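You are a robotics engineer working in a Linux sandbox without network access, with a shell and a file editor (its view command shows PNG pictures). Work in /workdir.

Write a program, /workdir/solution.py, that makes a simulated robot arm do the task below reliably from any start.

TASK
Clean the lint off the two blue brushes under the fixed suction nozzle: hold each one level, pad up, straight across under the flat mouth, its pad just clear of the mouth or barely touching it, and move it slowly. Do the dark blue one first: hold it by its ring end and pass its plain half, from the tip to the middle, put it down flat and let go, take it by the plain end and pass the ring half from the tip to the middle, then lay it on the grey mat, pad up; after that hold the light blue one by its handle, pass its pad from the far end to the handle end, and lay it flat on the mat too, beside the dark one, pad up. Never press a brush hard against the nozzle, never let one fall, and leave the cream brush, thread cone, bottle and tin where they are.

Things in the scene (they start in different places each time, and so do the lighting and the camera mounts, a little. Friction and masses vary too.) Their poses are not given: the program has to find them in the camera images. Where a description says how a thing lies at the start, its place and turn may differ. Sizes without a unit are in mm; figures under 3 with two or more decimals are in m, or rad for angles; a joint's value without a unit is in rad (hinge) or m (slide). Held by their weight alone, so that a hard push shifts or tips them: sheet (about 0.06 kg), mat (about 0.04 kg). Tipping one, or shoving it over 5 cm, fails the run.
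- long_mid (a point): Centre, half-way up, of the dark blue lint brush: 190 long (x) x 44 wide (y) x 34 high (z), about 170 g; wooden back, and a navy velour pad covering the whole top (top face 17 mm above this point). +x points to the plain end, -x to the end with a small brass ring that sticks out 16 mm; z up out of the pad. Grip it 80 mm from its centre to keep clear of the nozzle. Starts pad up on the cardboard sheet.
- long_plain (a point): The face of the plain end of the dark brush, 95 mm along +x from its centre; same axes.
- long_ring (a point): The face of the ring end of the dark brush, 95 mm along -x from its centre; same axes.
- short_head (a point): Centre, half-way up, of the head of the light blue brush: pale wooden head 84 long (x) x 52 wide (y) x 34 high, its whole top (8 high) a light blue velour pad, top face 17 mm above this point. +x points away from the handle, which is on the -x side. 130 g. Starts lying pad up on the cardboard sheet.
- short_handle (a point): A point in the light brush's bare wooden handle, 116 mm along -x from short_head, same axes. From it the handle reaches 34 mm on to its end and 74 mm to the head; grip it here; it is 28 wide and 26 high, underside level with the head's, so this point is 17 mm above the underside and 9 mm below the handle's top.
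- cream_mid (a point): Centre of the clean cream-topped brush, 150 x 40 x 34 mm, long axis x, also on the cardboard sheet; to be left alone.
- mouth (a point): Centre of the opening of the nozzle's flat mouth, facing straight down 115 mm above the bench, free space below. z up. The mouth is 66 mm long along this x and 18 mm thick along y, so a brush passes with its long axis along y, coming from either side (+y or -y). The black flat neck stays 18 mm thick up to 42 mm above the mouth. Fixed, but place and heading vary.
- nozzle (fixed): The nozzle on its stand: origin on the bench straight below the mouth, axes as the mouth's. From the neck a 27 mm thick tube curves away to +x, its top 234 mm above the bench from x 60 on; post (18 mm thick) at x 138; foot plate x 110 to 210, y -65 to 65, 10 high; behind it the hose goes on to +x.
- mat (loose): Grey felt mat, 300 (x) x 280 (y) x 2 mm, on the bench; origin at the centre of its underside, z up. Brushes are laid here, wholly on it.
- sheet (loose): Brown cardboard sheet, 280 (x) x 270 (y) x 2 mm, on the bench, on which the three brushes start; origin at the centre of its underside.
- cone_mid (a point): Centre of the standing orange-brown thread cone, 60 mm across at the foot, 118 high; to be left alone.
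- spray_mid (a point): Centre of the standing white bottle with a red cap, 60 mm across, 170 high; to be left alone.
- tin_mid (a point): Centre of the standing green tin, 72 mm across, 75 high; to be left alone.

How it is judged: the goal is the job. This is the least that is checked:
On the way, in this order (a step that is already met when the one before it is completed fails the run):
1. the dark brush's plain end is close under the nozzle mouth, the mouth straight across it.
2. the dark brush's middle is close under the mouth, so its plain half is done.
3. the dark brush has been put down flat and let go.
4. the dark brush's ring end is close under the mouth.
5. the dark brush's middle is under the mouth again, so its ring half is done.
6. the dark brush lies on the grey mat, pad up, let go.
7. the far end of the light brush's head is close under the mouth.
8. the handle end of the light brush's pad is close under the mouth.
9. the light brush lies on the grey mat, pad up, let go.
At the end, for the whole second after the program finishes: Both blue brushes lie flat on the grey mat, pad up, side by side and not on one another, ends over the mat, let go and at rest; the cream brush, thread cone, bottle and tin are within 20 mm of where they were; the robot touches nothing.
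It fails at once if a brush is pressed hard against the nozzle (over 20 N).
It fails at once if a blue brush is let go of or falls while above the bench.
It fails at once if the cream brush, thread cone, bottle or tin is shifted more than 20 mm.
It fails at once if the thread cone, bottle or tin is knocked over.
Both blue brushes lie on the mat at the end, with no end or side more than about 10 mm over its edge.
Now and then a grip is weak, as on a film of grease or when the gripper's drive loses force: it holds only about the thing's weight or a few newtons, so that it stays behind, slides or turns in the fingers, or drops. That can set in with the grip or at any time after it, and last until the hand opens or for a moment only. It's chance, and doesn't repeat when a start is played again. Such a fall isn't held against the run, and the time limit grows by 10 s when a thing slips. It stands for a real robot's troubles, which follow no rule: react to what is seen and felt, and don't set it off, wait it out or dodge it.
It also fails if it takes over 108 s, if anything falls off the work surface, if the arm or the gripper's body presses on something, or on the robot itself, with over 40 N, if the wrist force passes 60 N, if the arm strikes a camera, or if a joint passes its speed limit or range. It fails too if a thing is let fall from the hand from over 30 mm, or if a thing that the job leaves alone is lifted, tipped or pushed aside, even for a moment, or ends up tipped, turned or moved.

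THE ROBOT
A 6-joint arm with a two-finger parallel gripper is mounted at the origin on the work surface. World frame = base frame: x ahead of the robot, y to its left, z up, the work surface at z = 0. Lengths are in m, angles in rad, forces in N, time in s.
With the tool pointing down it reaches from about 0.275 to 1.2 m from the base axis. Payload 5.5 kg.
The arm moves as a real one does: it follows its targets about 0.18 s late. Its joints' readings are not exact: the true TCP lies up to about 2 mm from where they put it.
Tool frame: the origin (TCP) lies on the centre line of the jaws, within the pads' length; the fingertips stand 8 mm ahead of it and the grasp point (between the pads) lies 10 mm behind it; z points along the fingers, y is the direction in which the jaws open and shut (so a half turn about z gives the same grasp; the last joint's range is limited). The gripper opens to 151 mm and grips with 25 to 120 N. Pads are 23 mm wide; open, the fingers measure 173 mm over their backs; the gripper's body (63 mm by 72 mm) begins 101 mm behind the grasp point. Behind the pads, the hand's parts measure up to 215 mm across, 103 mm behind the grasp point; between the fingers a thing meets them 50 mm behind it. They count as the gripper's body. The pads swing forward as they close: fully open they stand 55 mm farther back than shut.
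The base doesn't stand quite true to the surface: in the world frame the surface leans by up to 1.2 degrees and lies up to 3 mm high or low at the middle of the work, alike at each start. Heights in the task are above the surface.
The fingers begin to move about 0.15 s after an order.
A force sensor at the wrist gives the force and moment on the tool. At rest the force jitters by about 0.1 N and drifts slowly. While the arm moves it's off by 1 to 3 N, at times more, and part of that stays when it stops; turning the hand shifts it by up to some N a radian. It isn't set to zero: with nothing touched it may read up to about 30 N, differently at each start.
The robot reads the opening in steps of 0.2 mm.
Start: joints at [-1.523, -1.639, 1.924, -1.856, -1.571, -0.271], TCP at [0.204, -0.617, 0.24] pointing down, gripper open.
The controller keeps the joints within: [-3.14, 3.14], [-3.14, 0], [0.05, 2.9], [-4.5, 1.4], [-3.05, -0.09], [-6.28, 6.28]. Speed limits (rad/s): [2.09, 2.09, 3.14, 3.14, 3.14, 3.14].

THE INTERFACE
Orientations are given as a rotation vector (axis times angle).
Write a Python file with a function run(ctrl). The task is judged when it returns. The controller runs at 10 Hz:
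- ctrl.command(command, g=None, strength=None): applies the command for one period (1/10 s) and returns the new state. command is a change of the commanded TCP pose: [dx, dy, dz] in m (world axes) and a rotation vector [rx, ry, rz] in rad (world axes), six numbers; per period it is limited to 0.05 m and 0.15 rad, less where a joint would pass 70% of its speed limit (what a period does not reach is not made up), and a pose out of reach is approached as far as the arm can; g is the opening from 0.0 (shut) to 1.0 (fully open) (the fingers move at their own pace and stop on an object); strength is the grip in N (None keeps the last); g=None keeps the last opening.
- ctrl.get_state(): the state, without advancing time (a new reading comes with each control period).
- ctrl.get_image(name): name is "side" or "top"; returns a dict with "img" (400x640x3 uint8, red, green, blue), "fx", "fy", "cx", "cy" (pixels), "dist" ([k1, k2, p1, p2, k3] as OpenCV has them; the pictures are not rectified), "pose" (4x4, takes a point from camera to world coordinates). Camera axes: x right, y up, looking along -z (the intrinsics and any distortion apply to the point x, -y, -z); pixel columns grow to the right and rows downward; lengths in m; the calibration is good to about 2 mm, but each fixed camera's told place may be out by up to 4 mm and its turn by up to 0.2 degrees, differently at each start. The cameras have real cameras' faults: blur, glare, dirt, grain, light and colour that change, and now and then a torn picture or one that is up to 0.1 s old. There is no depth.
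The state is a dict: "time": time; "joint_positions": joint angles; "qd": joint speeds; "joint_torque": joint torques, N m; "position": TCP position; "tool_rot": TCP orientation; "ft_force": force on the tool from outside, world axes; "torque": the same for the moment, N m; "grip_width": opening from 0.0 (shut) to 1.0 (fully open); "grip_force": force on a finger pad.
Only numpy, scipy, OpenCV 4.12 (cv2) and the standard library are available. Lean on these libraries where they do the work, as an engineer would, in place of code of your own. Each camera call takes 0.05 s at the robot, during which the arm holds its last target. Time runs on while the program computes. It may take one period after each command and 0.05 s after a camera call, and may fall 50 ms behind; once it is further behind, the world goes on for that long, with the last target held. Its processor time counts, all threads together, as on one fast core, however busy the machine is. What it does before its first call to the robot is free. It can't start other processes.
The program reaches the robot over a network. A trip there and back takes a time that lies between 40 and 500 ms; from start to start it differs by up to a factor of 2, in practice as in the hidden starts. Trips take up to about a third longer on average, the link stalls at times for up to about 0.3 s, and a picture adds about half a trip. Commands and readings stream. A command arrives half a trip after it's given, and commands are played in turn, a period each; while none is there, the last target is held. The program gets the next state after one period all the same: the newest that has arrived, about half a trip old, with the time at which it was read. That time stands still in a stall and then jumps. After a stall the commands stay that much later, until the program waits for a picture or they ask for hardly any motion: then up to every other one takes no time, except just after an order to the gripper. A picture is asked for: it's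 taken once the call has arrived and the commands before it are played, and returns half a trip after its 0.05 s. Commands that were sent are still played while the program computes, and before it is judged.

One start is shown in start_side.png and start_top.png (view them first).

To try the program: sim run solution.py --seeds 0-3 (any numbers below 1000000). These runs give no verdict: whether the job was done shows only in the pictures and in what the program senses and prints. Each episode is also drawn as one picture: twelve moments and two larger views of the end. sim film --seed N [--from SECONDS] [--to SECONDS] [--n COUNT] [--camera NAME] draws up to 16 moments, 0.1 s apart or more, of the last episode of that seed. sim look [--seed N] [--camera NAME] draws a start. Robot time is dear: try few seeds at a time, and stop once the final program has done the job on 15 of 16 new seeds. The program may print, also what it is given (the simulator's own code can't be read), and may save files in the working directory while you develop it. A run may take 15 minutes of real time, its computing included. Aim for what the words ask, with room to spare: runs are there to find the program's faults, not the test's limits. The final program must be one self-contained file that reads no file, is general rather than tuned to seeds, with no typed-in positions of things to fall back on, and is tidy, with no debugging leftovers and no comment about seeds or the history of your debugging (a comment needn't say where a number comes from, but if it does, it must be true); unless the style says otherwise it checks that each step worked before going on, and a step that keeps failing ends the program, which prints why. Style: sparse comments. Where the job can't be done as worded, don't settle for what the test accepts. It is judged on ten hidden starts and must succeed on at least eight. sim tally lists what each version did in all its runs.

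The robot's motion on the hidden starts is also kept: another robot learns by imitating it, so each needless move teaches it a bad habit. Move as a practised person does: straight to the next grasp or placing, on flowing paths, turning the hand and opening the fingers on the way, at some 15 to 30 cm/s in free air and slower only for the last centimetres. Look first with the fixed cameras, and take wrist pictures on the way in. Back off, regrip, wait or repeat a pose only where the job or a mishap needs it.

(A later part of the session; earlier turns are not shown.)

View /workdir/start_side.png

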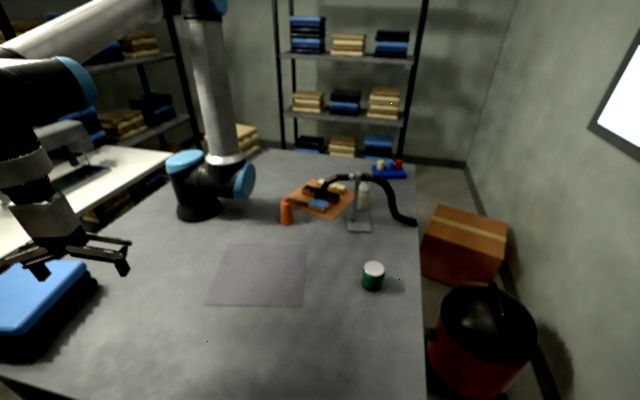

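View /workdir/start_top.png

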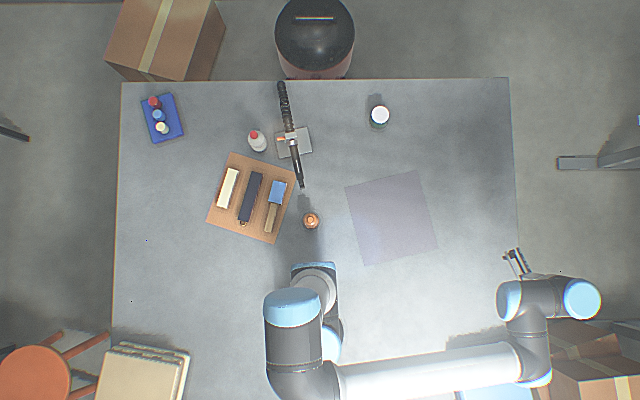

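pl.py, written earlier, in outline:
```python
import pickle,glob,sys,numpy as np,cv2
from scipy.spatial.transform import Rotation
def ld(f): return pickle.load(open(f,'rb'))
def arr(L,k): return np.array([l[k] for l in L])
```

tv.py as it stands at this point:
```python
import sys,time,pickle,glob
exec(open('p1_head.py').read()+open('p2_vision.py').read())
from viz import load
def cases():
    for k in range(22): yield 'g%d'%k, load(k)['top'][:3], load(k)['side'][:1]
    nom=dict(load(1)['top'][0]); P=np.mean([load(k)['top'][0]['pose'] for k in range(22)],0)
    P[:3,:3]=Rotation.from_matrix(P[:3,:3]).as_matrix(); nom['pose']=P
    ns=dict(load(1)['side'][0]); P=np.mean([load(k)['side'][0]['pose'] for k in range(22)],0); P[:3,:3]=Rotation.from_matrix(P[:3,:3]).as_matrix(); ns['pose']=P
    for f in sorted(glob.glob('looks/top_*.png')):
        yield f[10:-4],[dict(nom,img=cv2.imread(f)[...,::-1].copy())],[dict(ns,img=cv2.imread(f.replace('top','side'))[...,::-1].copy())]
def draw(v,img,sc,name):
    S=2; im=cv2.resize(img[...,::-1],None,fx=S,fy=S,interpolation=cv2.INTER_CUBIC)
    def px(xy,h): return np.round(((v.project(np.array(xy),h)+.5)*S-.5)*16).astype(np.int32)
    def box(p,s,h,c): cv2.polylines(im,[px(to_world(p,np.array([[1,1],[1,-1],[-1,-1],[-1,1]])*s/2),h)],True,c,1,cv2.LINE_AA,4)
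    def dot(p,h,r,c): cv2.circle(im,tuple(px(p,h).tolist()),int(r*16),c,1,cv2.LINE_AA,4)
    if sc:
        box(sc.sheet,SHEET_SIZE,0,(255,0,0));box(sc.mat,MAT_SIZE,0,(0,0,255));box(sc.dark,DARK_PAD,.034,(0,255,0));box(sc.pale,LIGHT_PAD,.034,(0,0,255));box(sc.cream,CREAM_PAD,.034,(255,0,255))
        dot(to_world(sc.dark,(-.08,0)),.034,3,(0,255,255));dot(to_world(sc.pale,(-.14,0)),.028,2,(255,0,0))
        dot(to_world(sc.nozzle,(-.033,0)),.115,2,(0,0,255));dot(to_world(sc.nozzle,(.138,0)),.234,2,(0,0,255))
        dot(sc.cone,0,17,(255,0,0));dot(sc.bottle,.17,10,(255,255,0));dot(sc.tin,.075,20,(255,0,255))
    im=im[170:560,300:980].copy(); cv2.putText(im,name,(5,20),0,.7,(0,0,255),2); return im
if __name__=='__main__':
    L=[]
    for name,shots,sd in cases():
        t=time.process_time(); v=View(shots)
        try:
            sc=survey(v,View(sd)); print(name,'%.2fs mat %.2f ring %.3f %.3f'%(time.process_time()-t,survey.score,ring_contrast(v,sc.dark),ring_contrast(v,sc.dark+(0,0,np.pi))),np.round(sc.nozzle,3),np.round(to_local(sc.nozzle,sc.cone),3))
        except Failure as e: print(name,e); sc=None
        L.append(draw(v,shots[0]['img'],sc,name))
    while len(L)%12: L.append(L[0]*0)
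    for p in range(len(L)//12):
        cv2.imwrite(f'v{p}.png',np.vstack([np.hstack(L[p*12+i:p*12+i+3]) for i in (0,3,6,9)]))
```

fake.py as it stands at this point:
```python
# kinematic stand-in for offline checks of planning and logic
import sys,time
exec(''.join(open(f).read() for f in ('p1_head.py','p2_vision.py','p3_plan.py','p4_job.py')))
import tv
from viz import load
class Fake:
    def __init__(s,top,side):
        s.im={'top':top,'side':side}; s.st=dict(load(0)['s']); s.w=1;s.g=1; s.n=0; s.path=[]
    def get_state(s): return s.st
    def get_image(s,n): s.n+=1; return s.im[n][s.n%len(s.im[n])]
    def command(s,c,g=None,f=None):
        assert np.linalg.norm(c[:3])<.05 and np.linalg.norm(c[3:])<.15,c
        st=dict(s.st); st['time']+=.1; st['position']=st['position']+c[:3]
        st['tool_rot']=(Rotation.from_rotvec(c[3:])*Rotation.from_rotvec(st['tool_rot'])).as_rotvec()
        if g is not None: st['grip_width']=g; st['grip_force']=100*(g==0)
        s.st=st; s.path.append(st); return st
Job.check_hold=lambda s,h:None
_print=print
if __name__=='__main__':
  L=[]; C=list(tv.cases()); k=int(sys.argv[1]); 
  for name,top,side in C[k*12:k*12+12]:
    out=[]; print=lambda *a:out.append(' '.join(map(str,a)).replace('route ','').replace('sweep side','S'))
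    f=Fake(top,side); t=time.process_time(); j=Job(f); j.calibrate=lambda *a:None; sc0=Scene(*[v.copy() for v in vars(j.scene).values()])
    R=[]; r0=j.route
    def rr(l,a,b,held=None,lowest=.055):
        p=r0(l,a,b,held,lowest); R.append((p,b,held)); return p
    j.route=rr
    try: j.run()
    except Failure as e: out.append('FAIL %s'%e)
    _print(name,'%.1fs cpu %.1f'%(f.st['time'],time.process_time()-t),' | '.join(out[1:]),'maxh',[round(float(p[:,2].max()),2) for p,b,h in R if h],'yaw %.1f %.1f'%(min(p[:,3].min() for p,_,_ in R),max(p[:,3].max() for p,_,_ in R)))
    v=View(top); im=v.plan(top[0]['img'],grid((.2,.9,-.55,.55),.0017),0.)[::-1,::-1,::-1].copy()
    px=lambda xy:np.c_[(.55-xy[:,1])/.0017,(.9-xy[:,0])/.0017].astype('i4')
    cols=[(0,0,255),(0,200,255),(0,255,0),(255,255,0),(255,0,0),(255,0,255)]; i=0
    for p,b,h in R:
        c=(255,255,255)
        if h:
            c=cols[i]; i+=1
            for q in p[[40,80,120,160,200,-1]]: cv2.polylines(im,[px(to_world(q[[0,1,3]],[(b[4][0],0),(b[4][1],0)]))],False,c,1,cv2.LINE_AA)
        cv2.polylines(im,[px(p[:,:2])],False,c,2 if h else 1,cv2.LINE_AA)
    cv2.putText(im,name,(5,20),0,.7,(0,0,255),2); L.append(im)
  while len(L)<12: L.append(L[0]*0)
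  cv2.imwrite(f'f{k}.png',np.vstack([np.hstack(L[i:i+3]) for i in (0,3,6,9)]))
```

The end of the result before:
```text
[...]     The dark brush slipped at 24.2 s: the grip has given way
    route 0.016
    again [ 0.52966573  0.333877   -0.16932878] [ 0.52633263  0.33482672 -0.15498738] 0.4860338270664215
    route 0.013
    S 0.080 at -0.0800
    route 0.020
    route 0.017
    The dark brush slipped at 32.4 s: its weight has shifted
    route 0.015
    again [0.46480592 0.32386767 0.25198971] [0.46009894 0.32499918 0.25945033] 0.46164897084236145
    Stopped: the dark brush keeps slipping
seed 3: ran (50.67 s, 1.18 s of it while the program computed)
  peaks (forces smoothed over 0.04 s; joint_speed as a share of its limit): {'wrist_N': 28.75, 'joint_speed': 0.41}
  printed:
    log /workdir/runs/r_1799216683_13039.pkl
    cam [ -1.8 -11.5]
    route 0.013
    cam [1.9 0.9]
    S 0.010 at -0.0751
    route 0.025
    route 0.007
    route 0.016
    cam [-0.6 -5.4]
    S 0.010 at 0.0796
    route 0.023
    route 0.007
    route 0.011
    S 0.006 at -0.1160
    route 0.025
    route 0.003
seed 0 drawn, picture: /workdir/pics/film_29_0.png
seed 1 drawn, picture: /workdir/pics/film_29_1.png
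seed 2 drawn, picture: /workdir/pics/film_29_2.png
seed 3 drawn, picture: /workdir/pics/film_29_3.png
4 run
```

```bash
cd /workdir; cat > dump.py <<'E'
import sys
exec(''.join(open(f).read() for f in ('p1_head.py','p2_vision.py','p3_plan.py','p4_job.py')))
from pl import ld,glob
np.set_printoptions(precision=2,suppress=True,linewidth=200)
L=ld(glob.glob('runs/*%s.pkl'%sys.argv[1])[0])['log']; W=[tuple(map(float,a.split('-'))) for a in sys.argv[2:]]
tob=lambda p:BENCH_TILT.inv().apply(p-BENCH_ORIGIN)
for i,l in enumerate(L):
    if any(a<=l['time']<=b for a,b in W):
        R=Rotation.from_rotvec(l['tool_rot']); j=min(i+1,len(L)-1); dt=np.diff([L[k]['time'] for k in(i-1,i,j)])+1e-6
        a=np.diff(np.diff([L[k]['position'] for k in(i-1,i,j)],axis=0)/dt[:,None],axis=0)[0]/dt.mean()
        T=l['torque']-L[0]['torque']-.37*np.array([-a[1],a[0],0])
        print('%.2f cmd h %.1f'%(l['time'],tob(l['cp'])[2]*1e3),(tob(l['position'])*1e3).round(1),'F',(l['ft_force']-L[0]['ft_force']).round(1),'T',R.inv().apply(T)*[1,-1,-1],'g%.0f w %.1f f %.1f'%(l['g']*151,l['grip_width']*151,l['grip_force']))
E
python3 dump.py 13034 21.8-27 42-45; echo; python3 dump.py 13038 6.8-10.5 15-17.5 23-25 30.5-33
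```

```text
21.82 cmd h 10.9 [ 613.4 -257.9   40.3] F [-2.5 -1.5  0.1] T [-0.22 -0.04 -0.16] g74 w 74.0 f 0.0
21.92 cmd h 10.5 [ 614.9 -257.5   29.5] F [-3.5 -1.6  0.7] T [-0.23 -0.06 -0.16] g74 w 74.0 f 0.0
22.02 cmd h 10.5 [ 615.4 -257.4   21.2] F [-3.4 -1.7 -0.4] T [-0.24 -0.06 -0.16] g74 w 74.0 f 0.0
22.12 cmd h 10.5 [ 615.7 -257.3   15.7] F [-3.3 -2.2 -0.3] T [-0.22 -0.06 -0.16] g0 w 74.0 f 0.0
22.75 cmd h 10.5 [ 616.6 -258.    11.4] F [-3.9 -1.5 10.6] T [-0.04  0.18 -0.17] g0 w 40.7 f 91.9
22.85 cmd h 11.1 [ 616.6 -257.9   11.3] F [-3.  -1.7  8.6] T [-0.34 -0.16 -0.09] g0 w 40.7 f 92.4
22.94 cmd h 14.3 [ 616.2 -257.6   10.9] F [-3.8 -1.6 -0.8] T [-0.23 -0.08 -0.14] g0 w 43.5 f 16.2
23.05 cmd h 15.9 [ 615.9 -257.4   10.6] F [-3.6 -2.4  0. ] T [-0.34 -0.13 -0.14] g0 w 44.0 f 5.5
23.14 cmd h 16.5 [ 615.8 -257.3   11. ] F [-3.6 -2.1 -0.7] T [-0.34 -0.07 -0.14] g0 w 44.0 f 5.4
23.24 cmd h 16.5 [ 615.8 -257.3   12.6] F [-4.  -2.1 -0.2] T [-0.24 -0.05 -0.14] g0 w 44.0 f 5.1
23.35 cmd h 16.7 [ 615.8 -257.3   14.5] F [-3.5 -1.6 -0.3] T [-0.22 -0.05 -0.16] g0 w 44.0 f 4.8
23.44 cmd h 17.5 [ 615.9 -257.3   15.7] F [-3.8 -1.5 -1.6] T [-0.22 -0.18 -0.16] g0 w 43.0 f 26.2
23.54 cmd h 18.3 [ 615.8 -257.3   16.2] F [-3.6 -1.7 -1.3] T [-0.23 -0.19 -0.16] g0 w 43.0 f 26.2
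23.65 cmd h 17.5 [ 615.6 -257.2   16.5] F [-3.7 -2.3 -1.7] T [-0.23 -0.2  -0.15] g0 w 43.0 f 26.2
23.74 cmd h 16.1 [ 615.1 -257.    16.9] F [-3.6 -1.9 -1.7] T [-0.23 -0.19 -0.17] g0 w 43.0 f 26.2
23.81 cmd h 15.2 [ 614.9 -256.9   17.3] F [-3.7 -1.9 -1.5] T [-0.24 -0.19 -0.16] g0 w 43.0 f 26.2
23.93 cmd h 14.6 [ 615.1 -256.9   17.6] F [-3.5 -1.9 -1.7] T [-0.23 -0.19 -0.17] g0 w 43.0 f 26.2
24.05 cmd h 14.5 [ 615.6 -257.1   16.8] F [-3.5 -1.7 -1.9] T [-0.19 -0.21 -0.16] g0 w 43.0 f 26.2
24.06 cmd h 14.5 [ 615.6 -257.    16.7] F [-3.6 -1.9 -2. ] T [-0.87  0.2  -0.16] g74 w 43.0 f 26.2
24.06 cmd h 14.5 [ 615.6 -257.    16.7] F [-3.6 -1.9 -2. ] T [-0.24 -0.21 -0.16] g74 w 43.0 f 26.2
24.36 cmd h 14.5 [ 616.1 -257.4   14.9] F [-4.6 -1.2  4.5] T [ 0.12  0.31 -0.2 ] g74 w 43.0 f 26.9
24.45 cmd h 14.5 [ 616.2 -257.4   14.9] F [-4.6 -1.3  5.5] T [ 0.18  0.36 -0.2 ] g74 w 43.0 f 26.9
24.55 cmd h 14.5 [ 616.3 -257.4   14.8] F [-2.8 -2.4  0.2] T [-0.27 -0.17 -0.18] g74 w 43.7 f 13.4
24.65 cmd h 14.5 [ 616.  -257.3   14.6] F [-3.8 -1.9  0.5] T [-0.22 -0.06 -0.16] g74 w 58.6 f 0.0
24.75 cmd h 15.1 [ 616.  -257.3   14.5] F [-3.7 -1.9  0.4] T [-0.23 -0.05 -0.15] g74 w 73.5 f 0.0
24.83 cmd h 18.5 [ 616.  -257.3   14.5] F [-3.8 -1.7  0.4] T [-0.22 -0.06 -0.17] g74 w 74.0 f 0.0
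24.94 cmd h 27.1 [ 616.  -257.3   14.5] F [-3.5 -1.9  0. ] T [-0.22 -0.06 -0.16] g74 w 74.0 f 0.0
25.05 cmd h 40.6 [ 616.  -257.3   14.5] F [-3.5 -1.9  0.2] T [-0.23 -0.06 -0.16] g74 w 74.0 f 0.0
25.15 cmd h 55.4 [ 616.  -257.3   14.7] F [-3.6 -2.  -0.1] T [-0.23 -0.06 -0.17] g74 w 74.0 f 0.0
25.25 cmd h 67.2 [ 615.9 -257.2   16. ] F [-3.3 -2.6 -0.4] T [-0.25 -0.07 -0.16] g74 w 74.0 f 0.0
25.36 cmd h 76.3 [ 615.8 -257.2   20.5] F [-3.8 -1.9 -0.7] T [-0.23 -0.07 -0.17] g74 w 74.0 f 0.0
25.43 cmd h 84.0 [ 615.3 -257.3   26.6] F [-3.7 -1.5 -0.8] T [-0.21 -0.03 -0.17] g74 w 74.0 f 0.0
25.54 cmd h 91.0 [ 612.9 -257.7   39. ] F [-2.5 -2.1 -0.7] T [-0.22 -0.04 -0.16] g74 w 74.0 f 0.0
25.64 cmd h 97.8 [ 607.1 -258.5   52. ] F [-2.9 -1.5 -0.1] T [-0.22 -0.04 -0.16] g74 w 74.0 f 0.0
25.75 cmd h 104.8 [ 594.3 -260.2   64.8] F [-3.  -1.4  1.5] T [-0.22 -0.04 -0.17] g74 w 74.0 f 0.0
25.85 cmd h 112.0 [ 576.3 -262.9   74.6] F [-2.5 -2.3  0.6] T [-0.22 -0.03 -0.16] g74 w 74.0 f 0.0
25.93 cmd h 119.2 [ 557.5 -266.2   81.6] F [-2.9 -2.   0.4] T [-0.24 -0.06 -0.15] g74 w 74.0 f 0.0
26.05 cmd h 126.5 [ 528.1 -272.2   90.4] F [-4.1 -2.5  0.1] T [-0.24 -0.04 -0.16] g74 w 74.0 f 0.0
26.15 cmd h 134.0 [ 502.  -278.5   97.5] F [-2.9 -2.5 -0.2] T [-0.23 -0.06 -0.16] g74 w 74.0 f 0.0
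26.24 cmd h 141.6 [ 477.8 -284.9  104. ] F [-4.4 -2.1  0.8] T [-0.23 -0.07 -0.15] g74 w 74.0 f 0.0
26.35 cmd h 149.3 [ 449.2 -292.5  111.7] F [-3.2 -2.8 -0. ] T [-0.23 -0.06 -0.16] g74 w 74.0 f 0.0
26.45 cmd h 156.4 [ 422.6 -299.5  118.9] F [-3.2 -2.4 -0.2] T [-0.22 -0.07 -0.17] g74 w 74.0 f 0.0
26.55 cmd h 162.2 [ 396.1 -306.2  126.2] F [-3.3 -1.7 -0.5] T [-0.23 -0.06 -0.16] g74 w 74.0 f 0.0
26.65 cmd h 166.3 [ 369.6 -312.8  133.7] F [-3.5 -1.2  0.4] T [-0.22 -0.06 -0.16] g74 w 74.0 f 0.0
26.75 cmd h 168.8 [ 343.1 -319.   141.2] F [-4.  -2.9 -0.3] T [-0.22 -0.07 -0.16] g74 w 74.0 f 0.0
26.85 cmd h 169.8 [ 317.8 -324.9  148.6] F [-5.9 -1.9 -0.1] T [-0.23 -0.04 -0.16] g74 w 74.0 f 0.0
26.92 cmd h 170.0 [ 302.2 -328.4  153.1] F [-4.2 -1.4 -0.2] T [-0.02 -2.59 -0.2 ] g74 w 74.0 f 0.0
26.92 cmd h 170.0 [ 302.2 -328.4  153.1] F [-4.2 -1.4 -0.2] T [-0.29  0.59 -0.15] g74 w 74.0 f 0.0
42.02 cmd h 11.7 [ 515.3 -442.9   14.4] F [-3.7  8.  42.8] T [-1.59  4.29 -0.01] g0 w 40.2 f 100.8
42.12 cmd h 11.7 [ 515.3 -442.9   14.4] F [-3.8  8.2 42.9] T [-1.62  4.29 -0.01] g0 w 40.2 f 100.8
42.22 cmd h 11.7 [ 515.3 -442.9   14.4] F [-3.9  8.3 42.7] T [-1.64  4.29 -0.01] g0 w 40.2 f 100.8
42.33 cmd h 11.7 [ 515.3 -443.    14.4] F [-3.7  8.1 42.9] T [-1.65  4.28 -0.  ] g0 w 40.2 f 100.8
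42.42 cmd h 11.7 [ 515.3 -442.9   14.4] F [-4.1  8.  42.6] T [-1.67  4.27 -0.01] g0 w 40.2 f 100.8
42.52 cmd h 11.7 [ 515.3 -442.9   14.4] F [-3.9  8.3 42.9] T [-1.68  4.26 -0.01] g0 w 40.2 f 100.8
42.62 cmd h 11.7 [ 515.3 -442.9   14.4] F [-4.   8.1 42.7] T [-1.68  4.27 -0.01] g0 w 40.2 f 100.8
42.73 cmd h 11.7 [ 515.3 -443.    14.4] F [-4.1  8.2 42.9] T [-1.68  4.27 -0.  ] g0 w 40.2 f 100.8
42.83 cmd h 11.7 [ 515.3 -442.9   14.4] F [-3.7  8.  42.8] T [-1.68  4.28 -0.01] g0 w 40.2 f 100.8
42.92 cmd h 11.7 [ 515.3 -442.9   14.4] F [-4.2  8.  42.7] T [-1.68  4.27 -0.01] g0 w 40.2 f 100.8
43.02 cmd h 11.7 [ 515.3 -442.9   14.4] F [-3.9  7.8 42.7] T [-1.68  4.27 -0.01] g0 w 40.2 f 100.8
43.12 cmd h 11.7 [ 515.3 -442.9   14.4] F [-3.9  8.3 42.7] T [-1.67  4.28 -0.01] g0 w 40.2 f 100.8

6.84 cmd h 17.7 [472.8 366.2  54.3] F [0.9 1.4 0.8] T [ 0.21  0.26 -0.05] g74 w 74.0 f 0.0
6.96 cmd h 13.1 [472.8 368.2  39.6] F [ 0.4  1.1 -0. ] T [ 0.21  0.25 -0.06] g74 w 74.0 f 0.0
7.05 cmd h 10.9 [472.6 368.7  29.4] F [ 0.   1.1 -0.5] T [ 0.22  0.25 -0.04] g74 w 74.0 f 0.0
7.15 cmd h 10.5 [472.5 368.9  21. ] F [0.7 0.9 0. ] T [ 0.22  0.25 -0.05] g74 w 74.0 f 0.0
7.25 cmd h 10.5 [472.5 369.   15.5] F [-0.4  0.6 -0.3] T [ 0.2   0.25 -0.06] g0 w 74.0 f 0.0
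7.72 cmd h 10.5 [473.5 369.4  11.4] F [-1.7 -0.3 14.4] T [-0.65  0.76 -0.16] g0 w 41.0 f 90.4
7.83 cmd h 11.1 [473.5 369.4  11.4] F [-2.  -0.6 14.7] T [-0.75  0.89 -0.17] g0 w 41.0 f 90.4
7.93 cmd h 14.3 [473.5 369.4  11.4] F [-2.  -0.6 14.3] T [-0.69  0.79 -0.16] g0 w 41.0 f 90.5
8.03 cmd h 21.3 [473.5 369.3  11.5] F [2.3 1.2 4.1] T [ 0.53 -0.45 -0.03] g0 w 41.0 f 91.0
8.13 cmd h 31.6 [472.6 369.   12.2] F [-0.   0.8 -2.3] T [ 0.27  0.31 -0.04] g0 w 41.0 f 91.7
8.23 cmd h 42.8 [472.2 368.7  15.7] F [-0.1  1.  -2.9] T [ 0.24  0.44 -0.05] g0 w 40.7 f 91.9
8.33 cmd h 53.0 [471.7 367.4  22.4] F [ 0.2  1.2 -2.6] T [ 0.25  0.43 -0.05] g0 w 40.7 f 91.9
8.43 cmd h 61.6 [470.7 363.8  31.3] F [ 0.7  1.1 -2.9] T [ 0.25  0.44 -0.05] g0 w 40.7 f 91.9
8.53 cmd h 65.9 [468.4 356.4  41.4] F [ 1.1  2.  -2. ] T [ 0.26  0.43 -0.05] g0 w 40.7 f 92.0
8.63 cmd h 67.6 [464.9 345.4  51.1] F [ 0.6  0.2 -2.3] T [ 0.23  0.43 -0.05] g0 w 40.7 f 92.0
8.73 cmd h 67.6 [461.3 334.4  58.9] F [ 0.9 -0.2 -2.8] T [ 0.25  0.44 -0.06] g0 w 40.7 f 92.0
8.83 cmd h 67.5 [458.7 326.9  63.7] F [-0.6 -0.3 -1.3] T [ 0.26  0.45 -0.06] g0 w 40.7 f 92.0
8.94 cmd h 66.6 [457.3 322.9  66.2] F [-0.2  0.6 -2.2] T [ 0.29  0.44 -0.06] g0 w 40.7 f 92.0
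9.04 cmd h 63.7 [456.7 321.7  67. ] F [ 0.1  0.3 -2. ] T [ 0.28  0.43 -0.07] g0 w 40.7 f 92.0
9.12 cmd h 57.1 [456.2 322.3  66.9] F [ 0.3 -0.  -2.1] T [ 0.27  0.44 -0.07] g0 w 40.7 f 92.0
9.23 cmd h 47.5 [455.  326.   65.8] F [ 0.4  0.5 -2. ] T [ 0.27  0.44 -0.07] g0 w 40.7 f 92.0
9.33 cmd h 38.3 [453.  332.   62.5] F [ 0.3  0.7 -1.5] T [ 0.3   0.44 -0.06] g0 w 40.7 f 92.0
9.44 cmd h 31.1 [450.4 338.6  55.7] F [ 0.5  1.3 -1.5] T [ 0.32  0.46 -0.06] g0 w 40.7 f 92.0
9.54 cmd h 25.8 [448.3 342.5  47.4] F [-0.   0.9 -2.7] T [ 0.29  0.43 -0.06] g0 w 40.7 f 92.0
9.62 cmd h 21.8 [447.4 344.1  41.1] F [-0.3  1.  -2.7] T [ 0.3   0.45 -0.07] g0 w 40.7 f 92.0
9.73 cmd h 18.9 [446.6 345.1  32.7] F [ 0.   0.4 -2.7] T [ 0.3   0.45 -0.07] g0 w 40.7 f 92.0
9.82 cmd h 16.8 [446.4 345.4  27.5] F [ 0.2  0.6 -2.8] T [ 0.3   0.43 -0.06] g0 w 40.7 f 92.0
9.93 cmd h 15.4 [446.3 345.5  23.4] F [-0.4  0.4 -2.4] T [ 0.29  0.44 -0.07] g0 w 40.7 f 92.0
10.03 cmd h 14.7 [446.3 345.5  20.3] F [-0.3  1.4 -1.8] T [ 0.3   0.45 -0.08] g0 w 40.7 f 92.0
10.14 cmd h 14.5 [446.2 345.6  17.6] F [ 0.1  0.9 -2.5] T [ 0.3   0.45 -0.07] g0 w 40.7 f 92.0
10.24 cmd h 14.5 [446.2 345.5  15.9] F [-0.1  0.5 -2.1] T [ 0.3   0.44 -0.07] g0 w 40.7 f 92.0
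10.33 cmd h 14.5 [446.2 345.6  15.1] F [ 0.   0.9 -2.4] T [ 0.28  0.45 -0.07] g74 w 40.7 f 92.0
10.43 cmd h 14.5 [446.2 345.5  14.6] F [ 0.   0.8 -2. ] T [ 0.3   0.45 -0.07] g74 w 40.7 f 92.0
15.04 cmd h 74.8 [441.  256.6 100.6] F [-0.4  0.3  0.3] T [ 0.26  0.27 -0.06] g74 w 74.0 f 0.0
15.16 cmd h 69.6 [443.9 285.5  90.8] F [-0.2  2.1 -0.2] T [ 0.27  0.26 -0.07] g74 w 74.0 f 0.0
15.26 cmd h 62.3 [445.7 306.9  83.2] F [-1.2  2.3 -0.6] T [ 0.26  0.27 -0.06] g74 w 74.0 f 0.0
15.35 cmd h 50.4 [446.8 322.6  77. ] F [-0.5  2.2  0.4] T [ 0.24  0.27 -0.06] g74 w 74.0 f 0.0
15.45 cmd h 36.1 [447.7 334.7  70.7] F [-0.1  1.6  0.9] T [ 0.24  0.28 -0.07] g74 w 74.0 f 0.0
15.55 cmd h 24.7 [448.2 341.6  62.6] F [-0.1  1.7  0.8] T [ 0.25  0.27 -0.06] g74 w 74.0 f 0.0
15.66 cmd h 17.4 [448.4 344.9  50.7] F [0.4 1.5 0.4] T [ 0.25  0.26 -0.06] g74 w 74.0 f 0.0
15.75 cmd h 12.9 [448.3 346.   39.3] F [-0.3  1.7  0.2] T [ 0.27  0.26 -0.07] g74 w 74.0 f 0.0
15.84 cmd h 10.9 [448.2 346.3  29.3] F [-0.1  1.   0.1] T [ 0.26  0.26 -0.07] g74 w 74.0 f 0.0
15.95 cmd h 10.5 [448.1 346.4  20.5] F [ 0.7  0.7 -0.1] T [ 0.27  0.26 -0.07] g74 w 74.0 f 0.0
16.06 cmd h 10.5 [448.  346.4  14.9] F [-0.   1.1 -0.1] T [ 0.26  0.25 -0.08] g0 w 74.0 f 0.0
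16.52 cmd h 10.5 [448.7 346.8  11.3] F [-6.1 -1.2 18.2] T [-1.13  2.59 -0.21] g0 w 41.0 f 90.7
16.62 cmd h 11.1 [448.7 346.8  11.3] F [-6.8 -1.3 19.7] T [-1.19  2.76 -0.2 ] g0 w 41.0 f 90.8
16.72 cmd h 14.2 [448.6 346.8  11.1] F [ 0.9  0.5 -1.3] T [ 0.32  0.07 -0.03] g0 w 42.5 f 42.4
16.79 cmd h 15.8 [448.3 346.6  10.8] F [ 0.7  0.8 -1. ] T [ 0.46  0.02 -0.01] g0 w 43.2 f 25.5
16.79 cmd h 16.4 [448.3 346.6  10.8] F [ 0.7  0.8 -1. ] T [ 0.43  0.07 -0.01] g0 w 43.2 f 25.5
17.02 cmd h 16.4 [448.  346.5  13.7] F [ 0.8  0.9 -1.3] T [ 0.32  0.14 -0.04] g0 w 43.2 f 24.3
17.12 cmd h 16.6 [448.1 346.5  15.1] F [ 0.3  1.1 -1.9] T [ 0.34  0.14 -0.04] g0 w 43.2 f 26.3
17.23 cmd h 16.9 [447.9 346.5  15.8] F [-0.   1.1 -2.3] T [ 0.27  0.41 -0.06] g0 w 43.2 f 26.3
17.32 cmd h 16.2 [448.  346.4  16.2] F [-0.3  1.1 -1.3] T [ 0.28  0.37 -0.07] g0 w 43.2 f 26.3
17.41 cmd h 15.2 [448.  346.5  16.4] F [-0.5  1.1 -1.6] T [ 0.25  0.36 -0.08] g0 w 43.2 f 26.3
23.07 cmd h 25.0 [447.3 341.6  61.8] F [-0.3  1.5  0.3] T [ 0.23  0.27 -0.07] g74 w 74.0 f 0.0
23.18 cmd h 17.5 [447.6 345.3  50.5] F [0.7 1.1 0.7] T [ 0.25  0.26 -0.07] g74 w 74.0 f 0.0
23.27 cmd h 13.0 [447.6 346.4  40.5] F [ 0.4  0.8 -0.1] T [ 0.26  0.26 -0.07] g74 w 74.0 f 0.0
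23.38 cmd h 10.9 [447.5 346.9  28.7] F [ 0.   1.6 -0. ] T [ 0.27  0.27 -0.07] g74 w 74.0 f 0.0
23.48 cmd h 10.5 [447.4 347.1  20.7] F [ 0.   1.1 -0.1] T [ 0.26  0.27 -0.07] g74 w 74.0 f 0.0
23.57 cmd h 10.5 [447.4 347.1  15.7] F [ 0.3  0.6 -0.1] T [ 0.26  0.25 -0.06] g0 w 74.0 f 0.0
23.68 cmd h 10.5 [447.4 347.1  12.4] F [0.1 1.2 0. ] T [ 0.26  0.26 -0.06] g0 w 74.0 f 0.0
23.77 cmd h 10.5 [447.4 347.1  11.2] F [0.1 0.9 0.2] T [ 0.26  0.27 -0.07] g0 w 74.0 f 0.0
23.88 cmd h 10.5 [447.4 347.2  10.8] F [-0.1  0.6  0.2] T [ 0.26  0.26 -0.06] g0 w 59.6 f 0.0
23.98 cmd h 10.5 [447.4 347.2  10.6] F [-1.8 -3.9  9.4] T [-0.51  0.41 -0.  ] g0 w 43.7 f 7.2
24.07 cmd h 10.5 [448.1 347.4  11.3] F [-6.5 -1.3 19.7] T [-1.22  2.65 -0.2 ] g0 w 40.7 f 91.0
24.18 cmd h 11.1 [448.1 347.5  11.3] F [-3.1  0.  13.7] T [-0.43  1.39  0.04] g0 w 40.7 f 93.9
24.24 cmd h 14.2 [448.1 347.4  11.2] F [ 0.7  1.  -0.9] T [ 0.32  0.05 -0.03] g0 w 42.7 f 38.2
24.38 cmd h 15.8 [447.5 347.2  10.7] F [ 0.5  0.9 -1.2] T [ 0.41  0.12 -0.02] g0 w 43.7 f 13.4
24.48 cmd h 16.4 [447.3 347.1  11.7] F [ 0.1  1.  -1. ] T [ 0.42  0.26 -0.  ] g0 w 43.7 f 13.0
24.57 cmd h 16.4 [447.4 347.2  13.5] F [ 0.2  0.8 -0.8] T [ 0.37  0.28 -0.01] g0 w 43.7 f 12.3
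24.67 cmd h 16.6 [447.5 347.2  15. ] F [ 0.5  0.3 -1.5] T [ 0.29  0.2  -0.05] g0 w 43.0 f 26.1
24.77 cmd h 17.0 [447.3 347.1  15.8] F [-0.   0.8 -2.1] T [ 0.27  0.44 -0.06] g0 w 43.0 f 26.1
24.88 cmd h 16.2 [447.2 347.1  16.1] F [ 0.   0.6 -1.9] T [ 0.27  0.43 -0.06] g0 w 43.0 f 26.1
24.98 cmd h 15.2 [447.3 347.1  16.5] F [-0.   0.7 -2. ] T [ 0.27  0.44 -0.07] g0 w 43.0 f 26.1
30.54 cmd h 24.9 [447.  343.6  61.6] F [-0.3  2.2 -0.3] T [ 0.23  0.28 -0.07] g74 w 74.0 f 0.0
30.62 cmd h 17.4 [447.1 346.4  52.2] F [-0.3  1.2  0.6] T [ 0.22  0.26 -0.06] g74 w 74.0 f 0.0
30.63 cmd h 13.0 [447.1 346.5  51.2] F [-0.7  1.   0.3] T [-1.24 -0.04 -0.07] g74 w 74.0 f 0.0
30.63 cmd h 10.9 [447.1 346.5  51.2] F [-0.7  1.   0.3] T [ 0.33  0.27 -0.07] g74 w 74.0 f 0.0
30.94 cmd h 10.5 [446.7 348.3  21.2] F [-0.2  0.5 -0.4] T [ 0.25  0.26 -0.06] g74 w 74.0 f 0.0
31.02 cmd h 10.5 [446.7 348.4  18.9] F [-0.4  0.4 -0. ] T [ 0.25  0.27 -0.06] g0 w 74.0 f 0.0
31.14 cmd h 10.5 [446.9 348.5  16. ] F [-0.1  0.9 -0.1] T [ 0.26  0.28 -0.06] g0 w 74.0 f 0.0
31.23 cmd h 10.5 [446.9 348.5  13.4] F [ 0.1  0.6 -0.3] T [ 0.26  0.26 -0.05] g0 w 74.0 f 0.0
31.33 cmd h 10.5 [446.8 348.4  11.7] F [ 0.3  0.6 -0.2] T [ 0.25  0.26 -0.06] g0 w 74.0 f 0.0
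31.43 cmd h 10.5 [446.9 348.4  11. ] F [ 0.1  1.  -0. ] T [ 0.26  0.27 -0.07] g0 w 71.5 f 0.0
31.53 cmd h 10.5 [446.9 348.4  10.6] F [ 0.   0.9 -0. ] T [ 0.27  0.25 -0.06] g0 w 55.6 f 0.0
31.63 cmd h 10.5 [447.2 348.6  11. ] F [-18.4  -4.9  46.2] T [-3.81  6.83 -0.17] g0 w 41.5 f 80.9
31.73 cmd h 11.1 [447.5 348.7  11.3] F [-6.8 -0.9 19.7] T [-1.2   2.68 -0.2 ] g0 w 41.0 f 90.7
31.83 cmd h 14.3 [447.5 348.7  11.3] F [-6.7 -1.3 19.7] T [-1.23  2.67 -0.2 ] g0 w 41.0 f 90.7
31.93 cmd h 21.4 [447.5 348.7  11.3] F [-6.6 -1.  19.6] T [-1.23  2.69 -0.2 ] g0 w 41.0 f 90.7
32.03 cmd h 32.2 [447.5 348.7  11.3] F [-6.2 -0.7 18.4] T [-1.09  2.48 -0.19] g0 w 41.0 f 90.7
32.13 cmd h 45.2 [447.4 348.7  11.4] F [0.8 1.4 3.2] T [ 0.39  0.04 -0.1 ] g0 w 40.7 f 92.1
32.24 cmd h 58.0 [446.7 348.4  12.5] F [-0.3  0.8 -2.9] T [ 0.25  0.46 -0.06] g0 w 40.7 f 92.9
32.33 cmd h 69.1 [446.5 348.   16.1] F [ 0.2  1.6 -2.6] T [ 0.27  0.44 -0.06] g0 w 40.7 f 92.9
32.43 cmd h 78.8 [446.3 346.7  23.5] F [-0.6  1.5 -3.3] T [ 0.3   0.44 -0.07] g0 w 40.7 f 92.9
32.48 cmd h 83.7 [446.1 345.4  27.5] F [-0.   1.5 -2.7] T [ 0.25  0.43 -0.07] g0 w 40.7 f 92.9
32.63 cmd h 85.7 [444.6 334.5  45.8] F [-0.2  1.3 -2.3] T [ 0.3   0.44 -0.07] g0 w 40.7 f 92.8
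32.73 cmd h 85.7 [442.9 322.6  57.8] F [-0.6  1.  -2.1] T [ 0.31  0.44 -0.08] g0 w 40.7 f 92.8
32.83 cmd h 85.5 [441.  309.8  67.8] F [-0.7  1.4 -1.4] T [ 0.28  0.43 -0.08] g0 w 40.7 f 92.8
32.92 cmd h 84.6 [439.  297.4  76.3] F [-0.6 -0.6 -1.5] T [ 0.31  0.44 -0.07] g0 w 40.7 f 92.8
```

```bash
cd /workdir; python3 dump.py 13034 29.5-32.5 35-42.1 | cut -c1-130; sim film --seed 0 --from 30 --to 43 --n 12
```

```text
29.52 cmd h 90.3 [ 398.6 -308.4  128.1] F [-4.6 -0.1 -0.1] T [-0.22 -0.05 -0.17] g74 w 74.0 f 0.0
29.62 cmd h 83.0 [ 427.3 -301.7  120.5] F [-4.5 -0.8 -1.2] T [-0.22 -0.05 -0.16] g74 w 74.0 f 0.0
29.71 cmd h 74.5 [ 449.3 -296.4  114.6] F [-3.6 -1.7 -0.9] T [-0.22 -0.05 -0.16] g74 w 74.0 f 0.0
29.83 cmd h 64.2 [ 482.3 -288.3  105.8] F [-3.3 -1.2 -0.1] T [-0.22 -0.06 -0.16] g74 w 74.0 f 0.0
29.93 cmd h 51.0 [ 506.6 -282.5   99.4] F [-2.8 -1.1 -1. ] T [-0.23 -0.06 -0.15] g74 w 74.0 f 0.0
30.02 cmd h 36.3 [ 530.9 -277.2   93. ] F [-3.6 -1.7 -0.4] T [-0.23 -0.04 -0.16] g74 w 74.0 f 0.0
30.12 cmd h 24.8 [ 556.5 -272.2   85.6] F [-3.7 -2.   1.4] T [-0.21 -0.05 -0.16] g74 w 74.0 f 0.0
30.15 cmd h 17.4 [ 564.5 -270.8   83. ] F [-3.9 -1.9  0.8] T [-0.49  5.23 -0.07] g74 w 74.0 f 0.0
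30.15 cmd h 13.0 [ 564.5 -270.8   83. ] F [-3.9 -1.9  0.8] T [-0.19 -0.66 -0.17] g74 w 74.0 f 0.0
30.42 cmd h 10.9 [ 608.7 -263.9   54.4] F [-2.1 -2.1  0.4] T [-0.24 -0.02 -0.15] g74 w 74.0 f 0.0
30.52 cmd h 10.5 [ 615.2 -262.8   41.1] F [-3.  -2.1  0.2] T [-0.23 -0.04 -0.16] g74 w 74.0 f 0.0
30.62 cmd h 10.5 [ 618.1 -262.2   29.7] F [-3.8 -2.1 -0.4] T [-0.21 -0.06 -0.17] g74 w 74.0 f 0.0
30.73 cmd h 10.5 [ 619.3 -262.    20.6] F [-4.1 -1.4 -0.4] T [-0.21 -0.05 -0.16] g74 w 74.0 f 0.0
30.82 cmd h 10.5 [ 619.6 -261.9   15.6] F [-3.6 -2.   0. ] T [-0.22 -0.06 -0.16] g0 w 74.0 f 0.0
30.92 cmd h 10.5 [ 619.8 -261.8   12.5] F [-3.7 -2.1 -0. ] T [-0.22 -0.06 -0.16] g0 w 74.0 f 0.0
31.02 cmd h 10.5 [ 619.9 -261.9   11.2] F [-3.6 -1.8  0. ] T [-0.23 -0.06 -0.16] g0 w 74.0 f 0.0
31.12 cmd h 10.5 [ 620.  -261.9   10.7] F [-3.6 -2.   0.3] T [-0.24 -0.06 -0.16] g0 w 74.0 f 0.0
31.23 cmd h 10.5 [ 620.  -261.9   10.6] F [-3.5 -1.9  0.2] T [-0.23 -0.07 -0.16] g0 w 59.6 f 0.0
31.32 cmd h 10.5 [ 620.  -261.9   10.5] F [-6.2 -0.6 14.1] T [ 0.31  0.56 -0.34] g0 w 43.7 f 11.9
31.43 cmd h 10.5 [ 620.7 -262.5   11.3] F [-3.8 -1.6 10.1] T [ 0.02  0.11 -0.17] g0 w 40.7 f 92.0
31.52 cmd h 11.1 [ 620.7 -262.5   11.3] F [-3.8 -1.5 10.2] T [ 0.01  0.08 -0.17] g0 w 40.7 f 92.0
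31.62 cmd h 14.3 [ 620.7 -262.5   11.3] F [-3.9 -1.3 10.3] T [ 0.01  0.09 -0.16] g0 w 40.7 f 92.0
31.73 cmd h 21.3 [ 620.7 -262.4   11.3] F [-3.8 -1.6 10. ] T [-0.    0.07 -0.18] g0 w 40.7 f 92.0
31.82 cmd h 31.5 [ 620.7 -262.5   11.4] F [-1.9 -2.6  5.4] T [-0.53 -0.53 -0.13] g0 w 40.7 f 91.8
31.82 cmd h 40.9 [ 620.7 -262.5   11.4] F [-1.9 -2.6  5.4] T [-0.52 -0.51 -0.13] g0 w 40.7 f 91.8
32.02 cmd h 47.4 [ 619.7 -261.8   14.4] F [-3.6 -1.6 -1.7] T [-0.22 -0.22 -0.16] g0 w 40.7 f 92.7
32.12 cmd h 50.9 [ 619.3 -261.8   21.2] F [-3.8 -1.5 -1.4] T [-0.21 -0.15 -0.16] g0 w 40.7 f 92.7
32.23 cmd h 52.5 [ 618.3 -261.6   28.9] F [-3.4 -1.8 -1.9] T [-0.22 -0.19 -0.16] g0 w 40.7 f 92.7
32.31 cmd h 53.1 [ 616.1 -261.3   35.8] F [-2.1 -2.4 -2.3] T [-0.23 -0.2  -0.14] g0 w 40.7 f 92.7
32.42 cmd h 53.2 [ 611.  -260.4   43.4] F [-3.4 -1.8 -0.6] T [-0.22 -0.21 -0.13] g0 w 40.7 f 92.7
35.02 cmd h 88.2 [ 480.7 -220.5   86.5] F [ 1.2 -0.5 -2.2] T [0.06 0.03 0.02] g0 w 40.2 f 95.5
35.12 cmd h 88.2 [ 480.9 -217.6   87.2] F [ 1.5 -0.8 -1.7] T [0.06 0.02 0.03] g0 w 40.2 f 95.5
35.22 cmd h 88.2 [ 481.  -215.1   87.6] F [ 0.9 -0.5 -1.5] T [0.05 0.03 0.02] g0 w 40.2 f 95.5
35.33 cmd h 88.2 [ 481.2 -212.2   88. ] F [ 1.  -0.6 -1.2] T [0.06 0.01 0.02] g0 w 40.2 f 95.5
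35.42 cmd h 88.2 [ 481.4 -209.4   88. ] F [ 1.2 -1.  -1.5] T [0.06 0.01 0.03] g0 w 40.2 f 95.5
35.52 cmd h 88.2 [ 481.6 -206.6   88.1] F [ 1.3 -0.8 -1.1] T [0.06 0.01 0.02] g0 w 40.2 f 95.5
35.62 cmd h 88.2 [ 481.8 -203.7   88.1] F [ 1.5 -0.6 -1.2] T [0.06 0.01 0.01] g0 w 40.2 f 95.5
35.72 cmd h 88.2 [ 481.9 -201.2   88.1] F [ 0.9 -0.3 -1.6] T [0.05 0.02 0.02] g0 w 40.2 f 95.5
35.83 cmd h 88.2 [ 482.1 -198.2   88.1] F [ 0.9 -0.2 -1.7] T [0.05 0.02 0.02] g0 w 40.2 f 95.5
35.92 cmd h 88.2 [ 482.2 -195.6   88.1] F [ 0.9 -0.5 -1.1] T [0.06 0.   0.02] g0 w 40.2 f 95.5
36.03 cmd h 88.2 [ 482.4 -192.4   88.1] F [ 1.1 -0.4 -1. ] T [0.06 0.01 0.02] g0 w 40.2 f 95.5
36.12 cmd h 88.2 [ 482.6 -190.1   88.1] F [ 1.1 -0.6 -1.3] T [0.07 0.03 0.02] g0 w 40.2 f 95.5
36.23 cmd h 88.2 [ 482.8 -187.1   88.1] F [ 1.3 -0.4 -1.7] T [0.07 0.02 0.02] g0 w 40.2 f 95.5
36.33 cmd h 88.2 [ 482.9 -184.3   88.1] F [ 1.2 -0.6 -1.7] T [0.05 0.02 0.02] g0 w 40.2 f 95.5
36.42 cmd h 88.2 [ 483.1 -181.5   88.1] F [ 0.6 -0.4 -1.7] T [0.05 0.01 0.02] g0 w 40.2 f 95.5
36.52 cmd h 88.2 [ 483.3 -178.7   88.1] F [ 1.6 -0.6 -1.6] T [0.06 0.02 0.02] g0 w 40.2 f 95.5
36.62 cmd h 88.2 [ 483.5 -175.9   88.1] F [ 0.8 -0.4 -1.8] T [0.05 0.02 0.02] g0 w 40.2 f 95.5
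36.73 cmd h 88.2 [ 483.6 -173.1   88.1] F [ 1.1 -0.5 -1.8] T [0.04 0.02 0.02] g0 w 40.2 f 95.5
36.83 cmd h 88.2 [ 483.8 -170.3   88.1] F [ 1.4 -0.3 -1.2] T [0.07 0.01 0.02] g0 w 40.2 f 95.5
36.92 cmd h 88.2 [ 484.  -167.8   88.1] F [ 1.6 -0.2 -1.5] T [0.06 0.02 0.01] g0 w 40.2 f 95.5
37.03 cmd h 88.2 [ 484.2 -164.6   88.1] F [ 1.5 -0.8 -2. ] T [0.06 0.01 0.02] g0 w 40.2 f 95.5
37.11 cmd h 88.2 [ 484.3 -162.5   88.1] F [ 1.1 -0.9 -1.4] T [0.06 0.02 0.01] g0 w 40.2 f 95.5
37.23 cmd h 88.2 [ 484.5 -159.    88.1] F [ 1.1 -0.6 -1.2] T [0.07 0.01 0.02] g0 w 40.2 f 95.5
37.32 cmd h 88.2 [ 484.7 -156.7   88.1] F [ 1.1 -0.8 -1.5] T [0.05 0.02 0.02] g0 w 40.2 f 95.5
37.42 cmd h 88.2 [ 484.8 -153.7   88.1] F [ 1.5 -0.6 -1.5] T [0.07 0.01 0.02] g0 w 40.2 f 95.5
37.52 cmd h 88.2 [ 485.  -151.1   88.1] F [ 1.2 -0.8 -1.7] T [0.05 0.01 0.02] g0 w 40.2 f 95.5
37.62 cmd h 88.2 [ 485.2 -148.1   88.1] F [ 0.8 -0.9 -1.8] T [0.06 0.01 0.01] g0 w 40.2 f 95.5
37.71 cmd h 88.2 [ 485.3 -145.7   88.1] F [ 1.2 -0.5 -1.4] T [0.06 0.02 0.01] g0 w 40.2 f 95.5
37.82 cmd h 88.2 [ 485.5 -142.7   88.1] F [ 1.  -0.3 -1.6] T [0.06 0.02 0.02] g0 w 40.2 f 95.5
37.92 cmd h 88.2 [ 485.7 -139.7   88.1] F [ 1.3 -0.8 -1.5] T [0.05 0.03 0.02] g0 w 40.2 f 95.5
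38.01 cmd h 88.2 [ 485.8 -137.4   88.1] F [ 1.1 -0.1 -1.4] T [0.06 0.02 0.02] g0 w 40.2 f 95.5
38.12 cmd h 88.2 [ 486.  -134.4   88.1] F [ 0.9 -0.7 -1.6] T [0.06 0.01 0.01] g0 w 40.2 f 95.5
38.22 cmd h 88.2 [ 486.2 -131.6   88.1] F [ 1.3 -0.9 -1.3] T [0.08 0.01 0.02] g0 w 40.2 f 95.5
38.33 cmd h 88.2 [ 486.4 -128.6   88.1] F [ 1.8 -0.2 -1.2] T [0.07 0.02 0.02] g0 w 40.2 f 95.5
38.42 cmd h 88.2 [ 486.5 -125.8   88.1] F [ 1.3 -0.6 -1.1] T [0.07 0.01 0.02] g0 w 40.2 f 95.5
38.53 cmd h 88.2 [ 486.7 -122.8   88.1] F [ 1.1 -0.3 -1.2] T [0.06 0.01 0.02] g0 w 40.2 f 95.5
38.62 cmd h 88.2 [ 486.8 -120.4   88.1] F [ 0.8 -0.5 -1.6] T [0.05 0.01 0.02] g0 w 40.2 f 95.5
38.72 cmd h 88.2 [ 487.1 -117.7   88.1] F [ 1.3 -0.2 -1.5] T [0.06 0.01 0.01] g0 w 40.2 f 95.5
38.82 cmd h 87.7 [ 487.2 -114.9   88.1] F [ 1.2 -0.1 -1.7] T [0.06 0.01 0.01] g0 w 40.2 f 95.5
38.92 cmd h 85.1 [ 487.4 -112.2   88.1] F [ 1.4 -0.3 -1.4] T [0.07 0.02 0.02] g0 w 40.2 f 95.5
39.02 cmd h 80.5 [ 487.5 -110.5   88. ] F [ 1.2 -0.1 -1.4] T [0.05 0.03 0.02] g0 w 40.2 f 95.5
39.12 cmd h 76.0 [ 487.5 -109.6   88. ] F [ 1.   0.1 -1.5] T [0.06 0.02 0.02] g0 w 40.2 f 95.5
39.22 cmd h 72.8 [ 487.6 -109.6   87.4] F [ 0.7  0.2 -1.2] T [0.06 0.01 0.02] g0 w 40.2 f 95.5
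39.33 cmd h 71.0 [ 487.5 -111.    85.2] F [ 0.9  0.5 -1.4] T [ 0.06 -0.01  0.02] g0 w 40.2 f 95.5
39.42 cmd h 70.3 [ 487.3 -114.7   82. ] F [ 0.9  0.2 -1.1] T [0.06 0.   0.02] g0 w 40.2 f 95.5
39.52 cmd h 69.5 [ 486.8 -123.7   77.7] F [ 1.2  0.8 -1.6] T [0.07 0.01 0.02] g0 w 40.2 f 95.5
39.62 cmd h 66.1 [ 486.  -137.4   74.4] F [ 2.4  1.4 -1.6] T [0.05 0.03 0.03] g0 w 40.2 f 95.5
39.73 cmd h 58.9 [ 485.  -155.9   72.1] F [ 1.8  0.2 -1.3] T [0.07 0.04 0.02] g0 w 40.2 f 95.5
39.83 cmd h 51.6 [ 483.9 -177.6   70.8] F [ 0.5 -0.5 -2.2] T [0.08 0.03 0.02] g0 w 40.2 f 95.5
39.92 cmd h 48.7 [ 483.  -198.9   69.6] F [ 1.9 -0.3 -1.1] T [0.09 0.03 0.03] g0 w 40.2 f 95.5
40.02 cmd h 49.9 [ 482.9 -224.1   66.4] F [ 0.5  0.4 -1.5] T [0.06 0.03 0.02] g0 w 40.2 f 95.5
40.12 cmd h 52.2 [ 483.9 -246.9   61. ] F [ 0.7  0.1 -1.6] T [0.06 0.02 0.02] g0 w 40.2 f 95.5
40.23 cmd h 53.3 [ 486.  -269.4   55.1] F [ 0.2  0.  -1.3] T [0.06 0.01 0.01] g0 w 40.2 f 95.5
40.33 cmd h 52.5 [ 489.1 -292.1   51.5] F [ 1.3  0.4 -2.7] T [0.06 0.01 0.01] g0 w 40.2 f 95.5
40.43 cmd h 49.6 [ 493.  -317.    50.9] F [ 0.9  0.  -2. ] T [0.05 0.   0.02] g0 w 40.2 f 95.5
40.52 cmd h 44.1 [ 496.5 -338.3   51.8] F [ 1.4 -0.5 -0.8] T [0.07 0.   0.01] g0 w 40.2 f 95.5
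40.62 cmd h 35.6 [ 500.5 -361.6   52.7] F [ 0.9 -0.2 -1.6] T [0.06 0.01 0.01] g0 w 40.2 f 95.5
40.73 cmd h 25.8 [ 504.4 -384.2   52.3] F [ 0.9 -1.  -1. ] T [0.05 0.03 0.01] g0 w 40.2 f 95.5
40.83 cmd h 18.6 [ 507.9 -404.7   50. ] F [ 0.4 -0.6 -1. ] T [0.05 0.02 0.02] g0 w 40.2 f 95.5
40.92 cmd h 14.2 [ 510.6 -420.8   45.2] F [ 0.8 -1.  -1.4] T [0.05 0.   0.02] g0 w 40.2 f 95.5
41.02 cmd h 12.1 [ 512.2 -430.7   38.7] F [ 1.  -1.2 -1.4] T [ 0.05 -0.04  0.02] g0 w 40.2 f 95.5
41.12 cmd h 11.7 [ 513.1 -436.7   30.3] F [ 0.3 -0.3 -1.4] T [ 0.04 -0.03  0.02] g0 w 40.2 f 95.5
41.23 cmd h 11.7 [ 513.5 -439.4   22.1] F [0.7 0.2 0.1] T [0.1  0.47 0.01] g0 w 40.2 f 95.7
41.32 cmd h 11.7 [ 513.7 -440.2   17.3] F [0.8 1.6 4.7] T [0.09 1.77 0.02] g0 w 40.2 f 96.3
41.42 cmd h 11.7 [ 514.2 -441.1   14.6] F [-2.4  7.5 33. ] T [-1.    4.17  0.36] g0 w 40.2 f 99.7
41.52 cmd h 11.7 [ 514.9 -442.2   14.5] F [-3.3  7.7 38.9] T [-1.3   4.32  0.33] g0 w 40.2 f 100.3
41.62 cmd h 11.7 [ 515.2 -442.6   14.4] F [-3.5  8.1 42.1] T [-1.44  4.5   0.34] g0 w 40.2 f 100.7
41.73 cmd h 11.7 [ 515.3 -442.9   14.5] F [-3.8  8.  42.9] T [-1.47  4.51  0.34] g0 w 40.2 f 100.8
41.83 cmd h 11.7 [ 515.3 -442.8   14.4] F [-4.1  8.7 44. ] T [-1.59  4.72  0.33] g0 w 40.2 f 100.8
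41.92 cmd h 11.7 [ 515.4 -442.9   14.5] F [-4.2  8.8 44.3] T [-1.67  4.76  0.32] g0 w 40.2 f 100.8
42.02 cmd h 11.7 [ 515.3 -442.9   14.4] F [-3.7  8.  42.8] T [-1.59  4.29 -0.01] g0 w 40.2 f 100.8
picture: /workdir/pics/part_0_0.png
```

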